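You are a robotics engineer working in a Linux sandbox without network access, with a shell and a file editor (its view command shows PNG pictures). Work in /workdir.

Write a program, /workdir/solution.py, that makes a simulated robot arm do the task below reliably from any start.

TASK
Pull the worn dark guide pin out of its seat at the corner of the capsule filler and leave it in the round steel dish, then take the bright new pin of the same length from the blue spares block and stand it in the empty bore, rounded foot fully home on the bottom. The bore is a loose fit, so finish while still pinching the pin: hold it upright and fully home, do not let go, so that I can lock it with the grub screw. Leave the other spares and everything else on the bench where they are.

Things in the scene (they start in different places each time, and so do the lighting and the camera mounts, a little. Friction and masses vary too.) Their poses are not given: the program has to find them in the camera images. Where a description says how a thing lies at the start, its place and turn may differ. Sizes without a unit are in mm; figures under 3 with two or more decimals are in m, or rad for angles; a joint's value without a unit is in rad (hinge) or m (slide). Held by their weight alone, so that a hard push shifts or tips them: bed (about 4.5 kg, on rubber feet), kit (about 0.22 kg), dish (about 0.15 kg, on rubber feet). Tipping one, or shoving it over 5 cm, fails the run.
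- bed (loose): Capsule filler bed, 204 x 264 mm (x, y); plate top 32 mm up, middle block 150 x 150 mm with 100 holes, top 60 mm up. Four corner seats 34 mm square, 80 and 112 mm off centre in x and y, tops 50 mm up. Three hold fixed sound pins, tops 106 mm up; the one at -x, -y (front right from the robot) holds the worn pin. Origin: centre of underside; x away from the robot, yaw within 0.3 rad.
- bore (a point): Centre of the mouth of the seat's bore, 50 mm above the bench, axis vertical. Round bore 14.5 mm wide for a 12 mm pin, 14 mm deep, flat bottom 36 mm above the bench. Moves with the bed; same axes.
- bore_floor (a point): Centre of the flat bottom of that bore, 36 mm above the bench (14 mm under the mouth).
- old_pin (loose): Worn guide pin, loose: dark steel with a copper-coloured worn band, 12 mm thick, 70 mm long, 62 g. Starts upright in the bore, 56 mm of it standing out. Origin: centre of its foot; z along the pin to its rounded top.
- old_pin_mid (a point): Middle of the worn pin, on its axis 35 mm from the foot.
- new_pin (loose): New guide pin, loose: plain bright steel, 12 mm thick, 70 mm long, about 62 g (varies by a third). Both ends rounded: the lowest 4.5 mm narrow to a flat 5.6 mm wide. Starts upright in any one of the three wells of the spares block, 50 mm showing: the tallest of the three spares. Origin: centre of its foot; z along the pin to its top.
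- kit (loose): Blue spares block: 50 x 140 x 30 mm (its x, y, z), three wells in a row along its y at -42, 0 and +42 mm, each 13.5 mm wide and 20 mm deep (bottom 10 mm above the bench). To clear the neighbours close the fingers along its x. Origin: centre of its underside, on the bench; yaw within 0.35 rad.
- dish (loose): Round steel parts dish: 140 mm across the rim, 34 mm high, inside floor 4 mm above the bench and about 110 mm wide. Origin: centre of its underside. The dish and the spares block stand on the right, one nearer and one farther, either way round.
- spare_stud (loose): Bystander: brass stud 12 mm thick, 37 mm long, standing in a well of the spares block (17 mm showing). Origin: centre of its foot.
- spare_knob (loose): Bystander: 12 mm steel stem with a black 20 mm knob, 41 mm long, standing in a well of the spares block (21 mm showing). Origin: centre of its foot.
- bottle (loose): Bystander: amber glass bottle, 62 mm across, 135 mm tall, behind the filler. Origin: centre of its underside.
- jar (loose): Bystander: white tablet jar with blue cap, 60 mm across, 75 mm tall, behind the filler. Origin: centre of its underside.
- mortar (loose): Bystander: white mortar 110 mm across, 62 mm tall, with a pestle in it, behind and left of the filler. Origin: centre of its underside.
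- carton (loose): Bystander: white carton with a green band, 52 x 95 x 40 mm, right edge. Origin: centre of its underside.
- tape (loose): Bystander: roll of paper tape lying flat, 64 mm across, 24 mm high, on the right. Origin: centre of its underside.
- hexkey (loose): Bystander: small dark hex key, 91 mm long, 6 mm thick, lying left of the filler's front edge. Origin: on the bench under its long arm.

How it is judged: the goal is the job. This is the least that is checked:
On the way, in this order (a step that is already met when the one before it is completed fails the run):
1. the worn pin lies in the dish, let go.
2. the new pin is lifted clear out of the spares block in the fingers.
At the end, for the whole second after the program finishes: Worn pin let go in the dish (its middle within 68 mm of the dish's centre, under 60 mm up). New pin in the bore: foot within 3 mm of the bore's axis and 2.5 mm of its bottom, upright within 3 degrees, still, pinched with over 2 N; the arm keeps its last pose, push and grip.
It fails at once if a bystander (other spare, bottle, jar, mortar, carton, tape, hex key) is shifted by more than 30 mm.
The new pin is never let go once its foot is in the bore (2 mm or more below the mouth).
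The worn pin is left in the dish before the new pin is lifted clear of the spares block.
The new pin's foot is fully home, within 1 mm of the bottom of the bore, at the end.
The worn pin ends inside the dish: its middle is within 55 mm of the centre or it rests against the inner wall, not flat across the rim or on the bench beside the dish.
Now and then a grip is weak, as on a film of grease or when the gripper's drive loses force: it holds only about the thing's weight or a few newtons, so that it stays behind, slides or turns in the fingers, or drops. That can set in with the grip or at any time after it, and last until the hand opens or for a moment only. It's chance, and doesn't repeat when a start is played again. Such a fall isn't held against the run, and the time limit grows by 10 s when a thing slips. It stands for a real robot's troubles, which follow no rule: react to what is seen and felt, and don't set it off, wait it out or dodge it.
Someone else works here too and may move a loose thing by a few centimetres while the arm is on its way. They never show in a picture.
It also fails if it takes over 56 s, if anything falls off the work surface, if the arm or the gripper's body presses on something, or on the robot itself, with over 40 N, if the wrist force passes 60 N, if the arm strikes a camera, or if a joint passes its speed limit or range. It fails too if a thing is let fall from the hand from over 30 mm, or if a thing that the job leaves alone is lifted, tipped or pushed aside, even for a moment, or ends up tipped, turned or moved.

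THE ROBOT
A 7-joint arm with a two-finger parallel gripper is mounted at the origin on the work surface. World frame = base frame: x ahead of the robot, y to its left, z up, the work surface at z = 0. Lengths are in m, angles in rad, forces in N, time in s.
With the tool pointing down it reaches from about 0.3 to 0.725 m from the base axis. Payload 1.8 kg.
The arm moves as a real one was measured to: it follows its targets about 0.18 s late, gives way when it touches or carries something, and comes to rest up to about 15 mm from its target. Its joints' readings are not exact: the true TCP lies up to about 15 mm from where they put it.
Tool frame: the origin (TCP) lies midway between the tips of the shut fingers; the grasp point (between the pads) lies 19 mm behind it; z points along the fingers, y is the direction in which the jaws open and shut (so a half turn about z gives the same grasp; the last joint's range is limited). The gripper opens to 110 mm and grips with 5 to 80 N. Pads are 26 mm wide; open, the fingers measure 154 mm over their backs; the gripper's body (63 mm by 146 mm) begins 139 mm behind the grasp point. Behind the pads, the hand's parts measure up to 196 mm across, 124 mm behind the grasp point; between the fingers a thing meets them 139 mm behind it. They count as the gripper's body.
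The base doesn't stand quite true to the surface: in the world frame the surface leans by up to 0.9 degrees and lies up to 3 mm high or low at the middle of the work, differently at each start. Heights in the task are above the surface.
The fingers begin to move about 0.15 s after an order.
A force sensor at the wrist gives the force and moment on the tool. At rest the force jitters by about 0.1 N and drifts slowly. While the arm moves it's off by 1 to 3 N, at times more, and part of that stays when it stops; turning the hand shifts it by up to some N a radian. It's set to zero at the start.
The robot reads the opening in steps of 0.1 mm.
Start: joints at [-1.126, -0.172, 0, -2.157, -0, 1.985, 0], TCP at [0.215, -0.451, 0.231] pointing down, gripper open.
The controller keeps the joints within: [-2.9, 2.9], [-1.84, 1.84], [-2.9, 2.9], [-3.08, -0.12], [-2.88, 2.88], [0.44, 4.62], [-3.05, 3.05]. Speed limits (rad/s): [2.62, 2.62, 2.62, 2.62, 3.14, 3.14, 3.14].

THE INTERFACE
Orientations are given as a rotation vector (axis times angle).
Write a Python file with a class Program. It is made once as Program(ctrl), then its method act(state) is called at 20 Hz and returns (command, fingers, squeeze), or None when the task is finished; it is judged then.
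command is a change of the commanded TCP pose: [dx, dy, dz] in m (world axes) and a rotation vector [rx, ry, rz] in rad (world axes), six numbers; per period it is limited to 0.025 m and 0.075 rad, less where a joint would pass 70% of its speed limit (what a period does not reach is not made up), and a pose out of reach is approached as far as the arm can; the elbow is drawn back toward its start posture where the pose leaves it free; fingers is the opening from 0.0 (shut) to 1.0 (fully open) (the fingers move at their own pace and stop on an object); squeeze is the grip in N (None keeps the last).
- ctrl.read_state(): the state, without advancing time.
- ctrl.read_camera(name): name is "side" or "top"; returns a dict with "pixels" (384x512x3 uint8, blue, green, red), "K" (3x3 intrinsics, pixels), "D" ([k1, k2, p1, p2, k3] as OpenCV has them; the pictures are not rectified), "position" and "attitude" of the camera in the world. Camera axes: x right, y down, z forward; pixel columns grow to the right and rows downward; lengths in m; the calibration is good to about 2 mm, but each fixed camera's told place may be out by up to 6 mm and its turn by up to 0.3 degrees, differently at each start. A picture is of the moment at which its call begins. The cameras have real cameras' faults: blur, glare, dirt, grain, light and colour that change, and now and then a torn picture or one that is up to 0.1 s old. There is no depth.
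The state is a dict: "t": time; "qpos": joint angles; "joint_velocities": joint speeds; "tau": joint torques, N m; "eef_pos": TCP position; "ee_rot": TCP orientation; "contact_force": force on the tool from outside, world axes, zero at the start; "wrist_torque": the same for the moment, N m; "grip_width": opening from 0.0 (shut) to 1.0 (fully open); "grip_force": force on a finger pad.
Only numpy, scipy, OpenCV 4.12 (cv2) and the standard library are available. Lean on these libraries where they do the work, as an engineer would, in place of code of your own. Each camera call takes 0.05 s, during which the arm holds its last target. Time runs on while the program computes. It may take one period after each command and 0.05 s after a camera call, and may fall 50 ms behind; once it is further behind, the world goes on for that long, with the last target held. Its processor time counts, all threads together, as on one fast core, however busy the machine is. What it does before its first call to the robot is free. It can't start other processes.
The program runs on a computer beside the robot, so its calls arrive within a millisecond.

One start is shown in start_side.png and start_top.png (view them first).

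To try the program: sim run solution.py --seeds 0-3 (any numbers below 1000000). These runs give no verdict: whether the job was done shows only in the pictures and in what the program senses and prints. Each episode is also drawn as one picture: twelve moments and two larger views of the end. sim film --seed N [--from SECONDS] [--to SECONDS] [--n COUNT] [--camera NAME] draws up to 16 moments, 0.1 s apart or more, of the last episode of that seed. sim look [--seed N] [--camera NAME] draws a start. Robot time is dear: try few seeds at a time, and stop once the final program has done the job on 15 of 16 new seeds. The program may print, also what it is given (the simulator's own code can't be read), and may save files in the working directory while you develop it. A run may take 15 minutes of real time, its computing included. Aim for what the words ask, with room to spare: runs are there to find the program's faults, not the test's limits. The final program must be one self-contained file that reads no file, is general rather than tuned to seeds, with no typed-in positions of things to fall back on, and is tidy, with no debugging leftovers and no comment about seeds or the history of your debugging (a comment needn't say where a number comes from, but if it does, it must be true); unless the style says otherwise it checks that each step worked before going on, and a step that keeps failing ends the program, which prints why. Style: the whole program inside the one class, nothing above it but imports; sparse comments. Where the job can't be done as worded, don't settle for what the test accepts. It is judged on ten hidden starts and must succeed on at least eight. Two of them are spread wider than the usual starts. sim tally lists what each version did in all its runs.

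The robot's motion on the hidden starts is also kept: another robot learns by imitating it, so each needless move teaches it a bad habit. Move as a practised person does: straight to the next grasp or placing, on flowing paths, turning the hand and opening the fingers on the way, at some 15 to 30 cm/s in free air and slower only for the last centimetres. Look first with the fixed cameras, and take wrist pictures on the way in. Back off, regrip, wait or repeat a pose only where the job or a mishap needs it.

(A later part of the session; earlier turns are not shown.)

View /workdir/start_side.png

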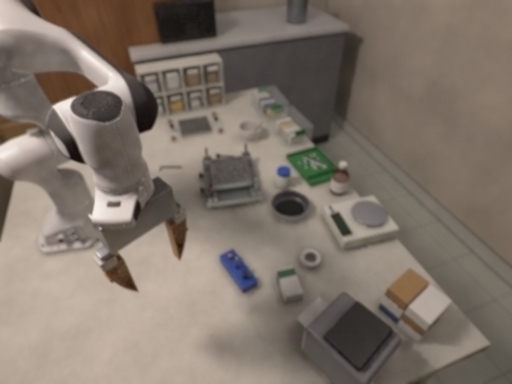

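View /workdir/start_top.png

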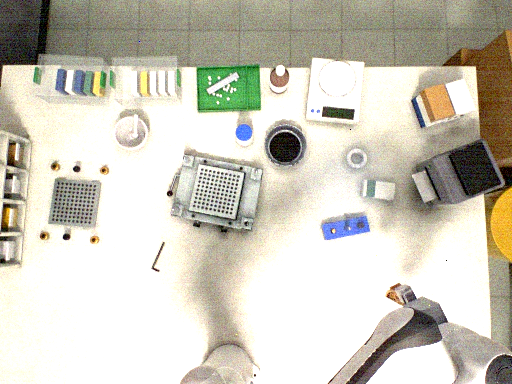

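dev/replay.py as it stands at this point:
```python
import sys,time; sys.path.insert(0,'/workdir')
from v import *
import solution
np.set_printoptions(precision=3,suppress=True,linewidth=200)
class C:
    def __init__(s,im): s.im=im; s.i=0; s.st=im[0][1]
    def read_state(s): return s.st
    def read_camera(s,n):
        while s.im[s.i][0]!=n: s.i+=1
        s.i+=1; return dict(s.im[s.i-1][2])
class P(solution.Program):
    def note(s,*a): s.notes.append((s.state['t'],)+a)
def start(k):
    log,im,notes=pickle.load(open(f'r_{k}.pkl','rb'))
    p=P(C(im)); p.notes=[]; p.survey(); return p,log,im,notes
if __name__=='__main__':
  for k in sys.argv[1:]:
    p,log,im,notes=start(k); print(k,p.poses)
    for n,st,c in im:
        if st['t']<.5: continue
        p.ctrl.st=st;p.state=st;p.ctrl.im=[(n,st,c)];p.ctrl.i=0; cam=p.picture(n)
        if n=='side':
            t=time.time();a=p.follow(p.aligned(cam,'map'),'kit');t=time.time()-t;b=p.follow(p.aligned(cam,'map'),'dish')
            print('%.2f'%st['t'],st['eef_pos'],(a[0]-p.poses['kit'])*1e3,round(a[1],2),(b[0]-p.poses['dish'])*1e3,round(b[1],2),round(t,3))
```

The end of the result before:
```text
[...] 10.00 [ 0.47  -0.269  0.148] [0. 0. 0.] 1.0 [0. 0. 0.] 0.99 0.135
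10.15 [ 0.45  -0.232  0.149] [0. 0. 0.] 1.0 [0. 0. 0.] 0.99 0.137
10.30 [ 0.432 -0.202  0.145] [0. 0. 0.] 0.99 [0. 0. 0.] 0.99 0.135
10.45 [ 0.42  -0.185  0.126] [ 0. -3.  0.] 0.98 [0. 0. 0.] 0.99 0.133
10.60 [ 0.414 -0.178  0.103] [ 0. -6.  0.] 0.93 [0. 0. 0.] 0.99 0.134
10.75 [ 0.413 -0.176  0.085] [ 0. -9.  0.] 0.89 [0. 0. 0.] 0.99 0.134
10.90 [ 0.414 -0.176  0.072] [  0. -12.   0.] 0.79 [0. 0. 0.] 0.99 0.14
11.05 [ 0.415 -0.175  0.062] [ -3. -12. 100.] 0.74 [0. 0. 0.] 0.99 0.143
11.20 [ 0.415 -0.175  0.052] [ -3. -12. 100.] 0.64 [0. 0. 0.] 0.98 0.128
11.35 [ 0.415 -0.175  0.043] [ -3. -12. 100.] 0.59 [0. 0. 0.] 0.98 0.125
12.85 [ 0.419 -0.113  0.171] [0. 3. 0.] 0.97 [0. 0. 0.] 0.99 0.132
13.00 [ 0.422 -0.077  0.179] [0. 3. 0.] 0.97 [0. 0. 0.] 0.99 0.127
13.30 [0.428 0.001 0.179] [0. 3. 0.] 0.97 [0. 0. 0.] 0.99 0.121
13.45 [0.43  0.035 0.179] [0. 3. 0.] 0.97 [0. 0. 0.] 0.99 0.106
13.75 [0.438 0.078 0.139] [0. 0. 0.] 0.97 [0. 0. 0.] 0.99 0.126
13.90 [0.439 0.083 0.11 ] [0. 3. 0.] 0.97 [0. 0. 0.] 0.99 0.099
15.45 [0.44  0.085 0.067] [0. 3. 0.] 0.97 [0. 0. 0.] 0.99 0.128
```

```bash
cd /workdir/dev; cat > est.py <<'E'
from replay import *
import re
def ev(k,verbose=False):
    p,log,im,notes=start(k)
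    pin=[float(n.split()[0]) for n in notes if ' pinch ' in n]; td=[float(n.split()[0]) for n in notes if ' td ' in n]
    hands={n.split()[0] for n in notes if n.split()[1]=='hand'}
    walls=[float(n.split(']')[1].split()[0]) for n in notes if ' walls ' in n]
    at=lambda t:min(log,key=lambda l:abs(l['t']-t))
    ev=[(st['t'],1,n,st,c) for n,st,c in im if .45<st['t']<=td[-1]]+[(pin[0],0,'feel',at(pin[0]),None),(pin[-1],0,'grasp',at(pin[-1]),None)]
    out=[]
    for t,_,n,st,c in sorted(ev,key=lambda e:e[:2]):
        p.ctrl.st=st;p.state=st
        if n=='feel':
            p.zero=0;p.zero=p.force()-st['F']; zc=p.correction()[0][2]; p.feel_bore(); out+=[p.notes[-1][2]*1e3,zc*1e3]; continue
        if n=='grasp':
            off=p.rotation().inv().apply(p.place(p.poses['kit'],[0,p.well,.01])-p.tcp()); out+=[off[1]*1e3]; off[1]=0; continue
        p.ctrl.im=[(n,st,c)];p.ctrl.i=0; cam=p.picture(n)
        if n=='top': p.see_wrist(cam)
        elif '%.2f'%t in hands: p.see_hand(cam)
    e=[l for l in log if abs(l['t']-float([n for n in notes if ' end ' in n][0].split()[0]))<.01][0]
    p.state=e; h=p.rotation()
    aim_old=p.place(e['poses']['bed'],p.BORE)-(e['tcp']-e['eef_pos'])
    foot=p.tcp()+h.apply(off)
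    if walls:
        true=aim_old+h.apply([walls[0],walls[1],0])*1e-3
        aim=p.bore(0)-p.correction()[0]-h.apply(off)
        out+=list(h.inv().apply((true-aim)*[1,1,0])[:2]*1e3)
    else: out+=[np.nan]*2
    out+=[(foot[2]-.036)*1e3]
    if verbose:
        for n in p.notes:
            if n[1] not in('survey','well'):print(*n)
    w=np.array([n[3] for n in p.notes if n[1]=='wrist' and n[5] and n[6].max()<1.5]);ws=np.mean([n[4] for n in p.notes if n[1]=='wrist' and n[6].max()<1])
    print(k,'feel,zc,kit y,x,y,z',np.array(out).round(1),'cap rms',np.sqrt((w[1:]**2).mean()).round(2),round(ws,3),'dq',(p.errors[:7]*1e3).round(0),'tilt',np.degrees(p.correction()[1].as_rotvec()).round(1))
    return p
if __name__=='__main__':
    for h in (.41,.42,.43,.44):
        P.CAP_BACK=h;print(h)
        for k in ('0','21220','64172','44802'): ev(k)
    P.CAP_BACK=.425
    for r in (.032,.035,.0365):
        P.CAP_RADIUS=r;print(r)
        for k in ('0','21220'): ev(k)
    P.CAP_RADIUS=.035; ev('44802',True)
E
OMP_NUM_THREADS=1 python3 est.py
```

```text
0.41
Traceback (most recent call last):
  File "/workdir/dev/est.py", line 39, in <module>
    for k in ('0','21220','64172','44802'): ev(k)
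                                            ~~^^^
  File "/workdir/dev/est.py", line 9, in ev
    ev=[(st['t'],1,n,st,c) for n,st,c in im if .45<st['t']<=td[-1]]+[(pin[0],0,'feel',at(pin[0]),None),(pin[-1],0,'grasp',at(pin[-1]),None)]
                                                            ~~^^^^
IndexError: list index out of range
```

```bash
cd /workdir/dev; sed -i "s/if ' td ' in n\]/if ' td ' in n] or [14.5]/" est.py; OMP_NUM_THREADS=1 python3 est.py
```

```text
0.41
0 feel,zc,kit y,x,y,z [-1.4 -0.9  6.2  nan  nan 16.5] cap rms 0.19 0.861 dq [  4.  -3.   3.  -5.   6. -11.   1.] tilt [0.4 1.2 0. ]
21220 feel,zc,kit y,x,y,z [ 2.4 -2.8 -3.1  0.4  0.6  1.1] cap rms 0.58 0.838 dq [  3.  -1.   6.   0.   9. -18.   3.] tilt [ 0.3  0.6 -0.2]
64172 feel,zc,kit y,x,y,z [ 5.8 -2.6 -1.2  4.  -0.1 -2. ] cap rms 0.5 0.805 dq [ -1.  -4.   7.  -3.   3. -20.   2.] tilt [-0.2  0.8 -0. ]
44802 feel,zc,kit y,x,y,z [ 3.3 -4.9  0.6 -1.1  1.4 -0.2] cap rms 0.35 0.776 dq [  5.  -1.   4.   1.   6. -17.   1.] tilt [ 0.1  0.7 -0.1]
0.42
0 feel,zc,kit y,x,y,z [-2.1 -1.1  6.   nan  nan 14.8] cap rms 0.17 0.856 dq [ 2. -1.  6. -6.  5. -5.  1.] tilt [0.3 1.1 0.1]
21220 feel,zc,kit y,x,y,z [ 1.5 -2.8 -3.   0.   0.8  0. ] cap rms 0.27 0.855 dq [  4.   1.   5.  -2.   9. -13.   2.] tilt [ 0.3  0.5 -0.1]
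64172 feel,zc,kit y,x,y,z [ 3.8 -3.  -1.3  3.2  0.1 -4. ] cap rms 0.2 0.802 dq [  1.  -1.   4.  -7.   4. -13.   1.] tilt [-0.2  0.8 -0. ]
44802 feel,zc,kit y,x,y,z [ 0.8 -5.5  0.2 -1.5  1.6 -1.8] cap rms 0.31 0.788 dq [  4.  -1.   3.  -4.   8. -12.  -0.] tilt [ 0.1  0.9 -0.1]
0.43
0 feel,zc,kit y,x,y,z [-2.6 -1.1  5.6  nan  nan 13.4] cap rms 0.43 0.837 dq [-0. -0.  9. -8.  5.  0.  0.] tilt [0.3 1.  0.2]
21220 feel,zc,kit y,x,y,z [ 0.6 -2.9 -2.9 -0.3  0.9 -0.9] cap rms 0.22 0.857 dq [ 4.  3.  3. -4.  9. -9.  1.] tilt [ 0.3  0.5 -0.1]
64172 feel,zc,kit y,x,y,z [ 1.9 -3.3 -1.4  2.4  0.4 -5.8] cap rms 0.29 0.779 dq [  2.   1.   1. -11.   5.  -6.  -0.] tilt [-0.1  0.8  0. ]
44802 feel,zc,kit y,x,y,z [-1.8 -6.  -0.3 -2.   1.7 -3.3] cap rms 0.61 0.784 dq [ 4. -1.  3. -9.  9. -8. -1.] tilt [ 0.   1.  -0.1]
0.44
0 feel,zc,kit y,x,y,z [-3.1 -1.2  5.4  nan  nan 12.8] cap rms 0.62 0.8 dq [-1. -0. 10. -9.  6.  5.  0.] tilt [0.3 0.9 0.2]
21220 feel,zc,kit y,x,y,z [-0.3 -2.9 -2.8 -0.6  1.  -1.9] cap rms 0.5 0.843 dq [ 5.  5.  1. -6.  8. -5.  0.] tilt [ 0.3  0.5 -0. ]
64172 feel,zc,kit y,x,y,z [-0.1 -3.7 -1.4  1.7  0.6 -7.5] cap rms 0.62 0.739 dq [  3.   4.  -2. -15.   6.   1.  -2.] tilt [-0.1  0.7  0. ]
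44802 feel,zc,kit y,x,y,z [-3.9 -6.  -1.2 -2.2  2.1 -3.4] cap rms 0.99 0.763 dq [ 3.  1.  4. -6. 13. -8. -1.] tilt [ 0.1  1.1 -0.2]
0.032
0 feel,zc,kit y,x,y,z [-1.9 -1.5  5.8  nan  nan 14.4] cap rms 0.26 0.824 dq [ 1. -1.  6. -7.  6. -3.  0.] tilt [0.3 1.1 0.1]
21220 feel,zc,kit y,x,y,z [ 1.  -2.7 -3.  -0.1  0.8 -0.4] cap rms 0.17 0.731 dq [  4.   2.   4.  -3.   9. -11.   1.] tilt [ 0.3  0.5 -0.1]
0.035
0 feel,zc,kit y,x,y,z [-2.6 -0.6  5.9  nan  nan 14.1] cap rms 0.28 0.67 dq [ 1. -1.  8. -7.  5. -3.  1.] tilt [0.3 1.1 0.2]
21220 feel,zc,kit y,x,y,z [ 0.7 -2.6 -2.8 -0.2  0.9 -0.3] cap rms 0.16 0.735 dq [  4.   2.   4.  -2.   9. -12.   1.] tilt [0.2 0.5 0. ]
0.0365
0 feel,zc,kit y,x,y,z [-0.7 -4.1  6.2  nan  nan 16.4] cap rms 0.52 0.432 dq [  7.  -0.   1.  -4.   4. -13.   1.] tilt [0.3 1.4 0.2]
21220 feel,zc,kit y,x,y,z [-2.7 -3.1 -3.1 -0.4  1.5  0.6] cap rms 0.49 0.464 dq [  6.   3.   0.  -3.  14. -11.   1.] tilt [ 0.4  0.6 -0.1]
0.0 kit [ 0.406 -0.171  0.015] [ 0.31 -1.25] 0.2712235636287227 True [0.25 0.5 ] [-1.035 -1.577 -0.21 ]
0.0 hand [ 0.222 -0.455  0.27 ] [-0.38 -0.63] 0.7171971566286227 True [0.351 0.9  ] [-1.473 -0.626  0.464]
0.0 pin [0.429 0.087 0.077] [-0.44] 0.11378190500190766 True [0.3] [-1.228 -0.29   0.955]
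0.7 hand [ 0.239 -0.411  0.266] [-0.56  0.  ] 0.5909911551175503 True [1.523 3.713] [-1.609  0.938  0.487]
0.85 wrist [ 0.255 -0.374  0.651] [-2.62 -1.81] 0.36648342029151404 True [6.106 1.833] [-1.823  2.035 -0.918]
1.0 hand [ 0.264 -0.34   0.26 ] [-0.81 -0.31] 0.6526775865917597 True [0.778 2.389] [-3.565  4.185 -2.569]
1.15 wrist [ 0.276 -0.307  0.642] [-1.87 -0.19] 0.5689098353432007 True [6.007 2.586] [-4.033  4.407 -2.749]
1.3 hand [ 0.291 -0.275  0.245] [-0.19  0.31] 0.6502117528980068 True [0.973 2.283] [-4.623  4.378 -2.953]
1.45 wrist [ 0.304 -0.235  0.63 ] [-1.94 -0.87] 0.5158431362608571 True [7.185 3.196] [-5.093  4.262 -3.07 ]
1.6 hand [ 0.326 -0.193  0.234] [0.38] 0.5477306856862085 True [1.582] [-5.808  4.015 -3.312]
1.75 wrist [ 0.338 -0.145  0.616] [5.   1.25] 0.5266491947454356 True [6.871 2.811] [-6.229  3.759 -3.695]
1.9 hand [ 0.361 -0.113  0.224] [0.69] 0.4977124562306788 True [0.921] [-7.426  3.545 -4.455]
2.05 wrist [ 0.363 -0.069  0.604] [-0.56 -0.81] 0.6016971365823738 True [5.016 1.801] [-7.584  3.448 -4.853]
2.2 hand [ 0.385 -0.057  0.212] [0.56] 0.3160696912357678 True [0.949] [-8.381  3.114 -5.29 ]
2.35 wrist [ 0.392 -0.001  0.59 ] [-0.56 -0.69] 0.6074470580238426 True [4.741 2.698] [-8.608  2.546 -5.399]
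2.5 hand [ 0.412 -0.006  0.198] [0.88] 0.18386268807025097 True [0.889] [-9.595  2.336 -5.955]
2.65 wrist [0.422 0.059 0.572] [2.25 1.31] 0.5828622147730605 True [2.527 1.765] [-10.018   1.311  -5.897]
2.8 hand [0.43  0.037 0.171] [0.56] 0.22928563975221689 True [0.432] [-11.362   1.538  -6.488]
2.95 wrist [0.438 0.081 0.54 ] [ 0.   -0.25] 0.5269372665641108 True [0.625 0.882] [-11.577   1.561  -6.41 ]
3.1 hand [0.438 0.046 0.145] [0.81] 0.13204680015798942 True [0.355] [-13.07    2.481  -7.34 ]
3.25 wrist [0.442 0.081 0.518] [ 0.25 -0.31] 0.5747604546325732 True [0.641 0.611] [-13.177   2.329  -7.221]
3.4 hand [0.437 0.047 0.127] [-0.62] 0.1366748587073779 True [0.351] [-12.593   1.684  -6.496]
3.55 wrist [0.44  0.083 0.499] [ 0.19 -0.31] 0.6003646071972303 True [0.658 0.6  ] [-12.671   1.557  -6.376]
3.7 hand [0.436 0.046 0.114] [-0.31] 0.15016419313545107 True [0.357] [-12.422   1.316  -6.054]
3.85 wrist [0.439 0.08  0.496] [ 0.   -0.37] 0.6382046945934359 True [0.607 0.6  ] [-12.358   1.382  -6.043]
4.0 hand [0.436 0.045 0.115] [-0.25] 0.16187563535336622 True [0.351] [-12.148   1.231  -5.846]
4.15 wrist [0.44  0.08  0.497] [ 0.06 -0.19] 0.6508201586788751 True [0.6 0.6] [-12.128   1.217  -5.83 ]
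4.3 hand [0.435 0.043 0.115] [-0.31] 0.1581988802178962 True [0.351] [-11.903   1.075  -5.602]
4.45 wrist [0.44  0.078 0.497] [ 0.06 -0.06] 0.6351115040422173 True [0.615 0.601] [-11.898   1.076  -5.593]
4.6 hand [0.435 0.042 0.116] [0.13] 0.14428741783038784 True [0.351] [-11.986   1.138  -5.679]
5.25 feel -0.0008030861019609262 -0.00125
9.85 hand [ 0.487 -0.3    0.182] [0.06] 0.5344038618623808 True [2.626] [-8.002  7.304 -6.819]
10.15 hand [ 0.445 -0.232  0.189] [-0.13] 0.49255276223548944 True [2.315] [-8.749  6.734 -6.512]
10.45 hand [ 0.415 -0.217  0.166] [0.06] 0.5955655226077446 True [0.979] [-9.546  6.199 -6.32 ]
10.75 hand [ 0.408 -0.209  0.125] [-0.75] 0.4263693571639813 True [0.35] [-9.342  5.218 -4.693]
11.05 hand [ 0.41  -0.205  0.105] [-0.44] 0.3100769720931661 True [0.35] [-9.186  4.774 -3.997]
11.35 hand [ 0.411 -0.204  0.086] [-1.37] 0.22861605243777305 True [0.353] [-8.225  3.755 -2.47 ]
12.0 wrist [ 0.412 -0.172  0.466] [-1.38  0.37] 0.863067683621345 True [0.6 0.6] [-8.511  4.761 -3.506]
12.35 wrist [ 0.413 -0.174  0.493] [-0.75  0.25] 0.7972718341081605 True [0.916 0.675] [-8.34   5.031 -3.787]
12.7 wrist [ 0.412 -0.15   0.578] [-0.94  0.06] 0.6751388448766151 True [5.085 0.695] [-7.879  4.985 -4.157]
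12.85 hand [ 0.416 -0.137  0.209] [0.44] 0.3310062117886421 True [0.355] [-8.363  4.726 -4.429]
13.0 hand [ 0.419 -0.1    0.217] [0.12] 0.24701153407366203 True [0.366] [-8.701  4.337 -4.537]
13.15 wrist [ 0.422 -0.035  0.605] [-0.44 -0.19] 0.5955608472733089 True [5.69  0.873] [-9.014  3.868 -4.612]
13.3 hand [ 0.425 -0.023  0.217] [0.69] 0.27244680314741526 True [0.48] [-9.518  3.434 -4.668]
13.45 hand [0.428 0.012 0.218] [0.56] 0.30404445928350476 True [0.369] [-10.018   3.056  -4.7  ]
13.6 wrist [0.429 0.067 0.592] [ 0.12 -0.19] 0.5316013365694867 True [2.15  0.881] [-10.247   2.599  -4.743]
13.75 hand [0.435 0.055 0.176] [0.69] 0.2541809326952787 True [0.351] [-10.869   2.352  -4.675]
13.9 hand [0.436 0.059 0.148] [0.5] 0.2395465413542863 True [0.35] [-11.33    2.156  -4.582]
14.05 wrist [0.44  0.086 0.516] [ 0.44 -0.25] 0.5636319680775355 True [0.654 0.62 ] [-11.422   1.896  -4.534]
44802 feel,zc,kit y,x,y,z [-0.8 -5.7 -0.1 -1.8  1.6 -2.6] cap rms 0.46 0.65 dq [  4.  -0.   4.  -6.   8. -10.  -1.] tilt [ 0.1  0.9 -0.1]
```

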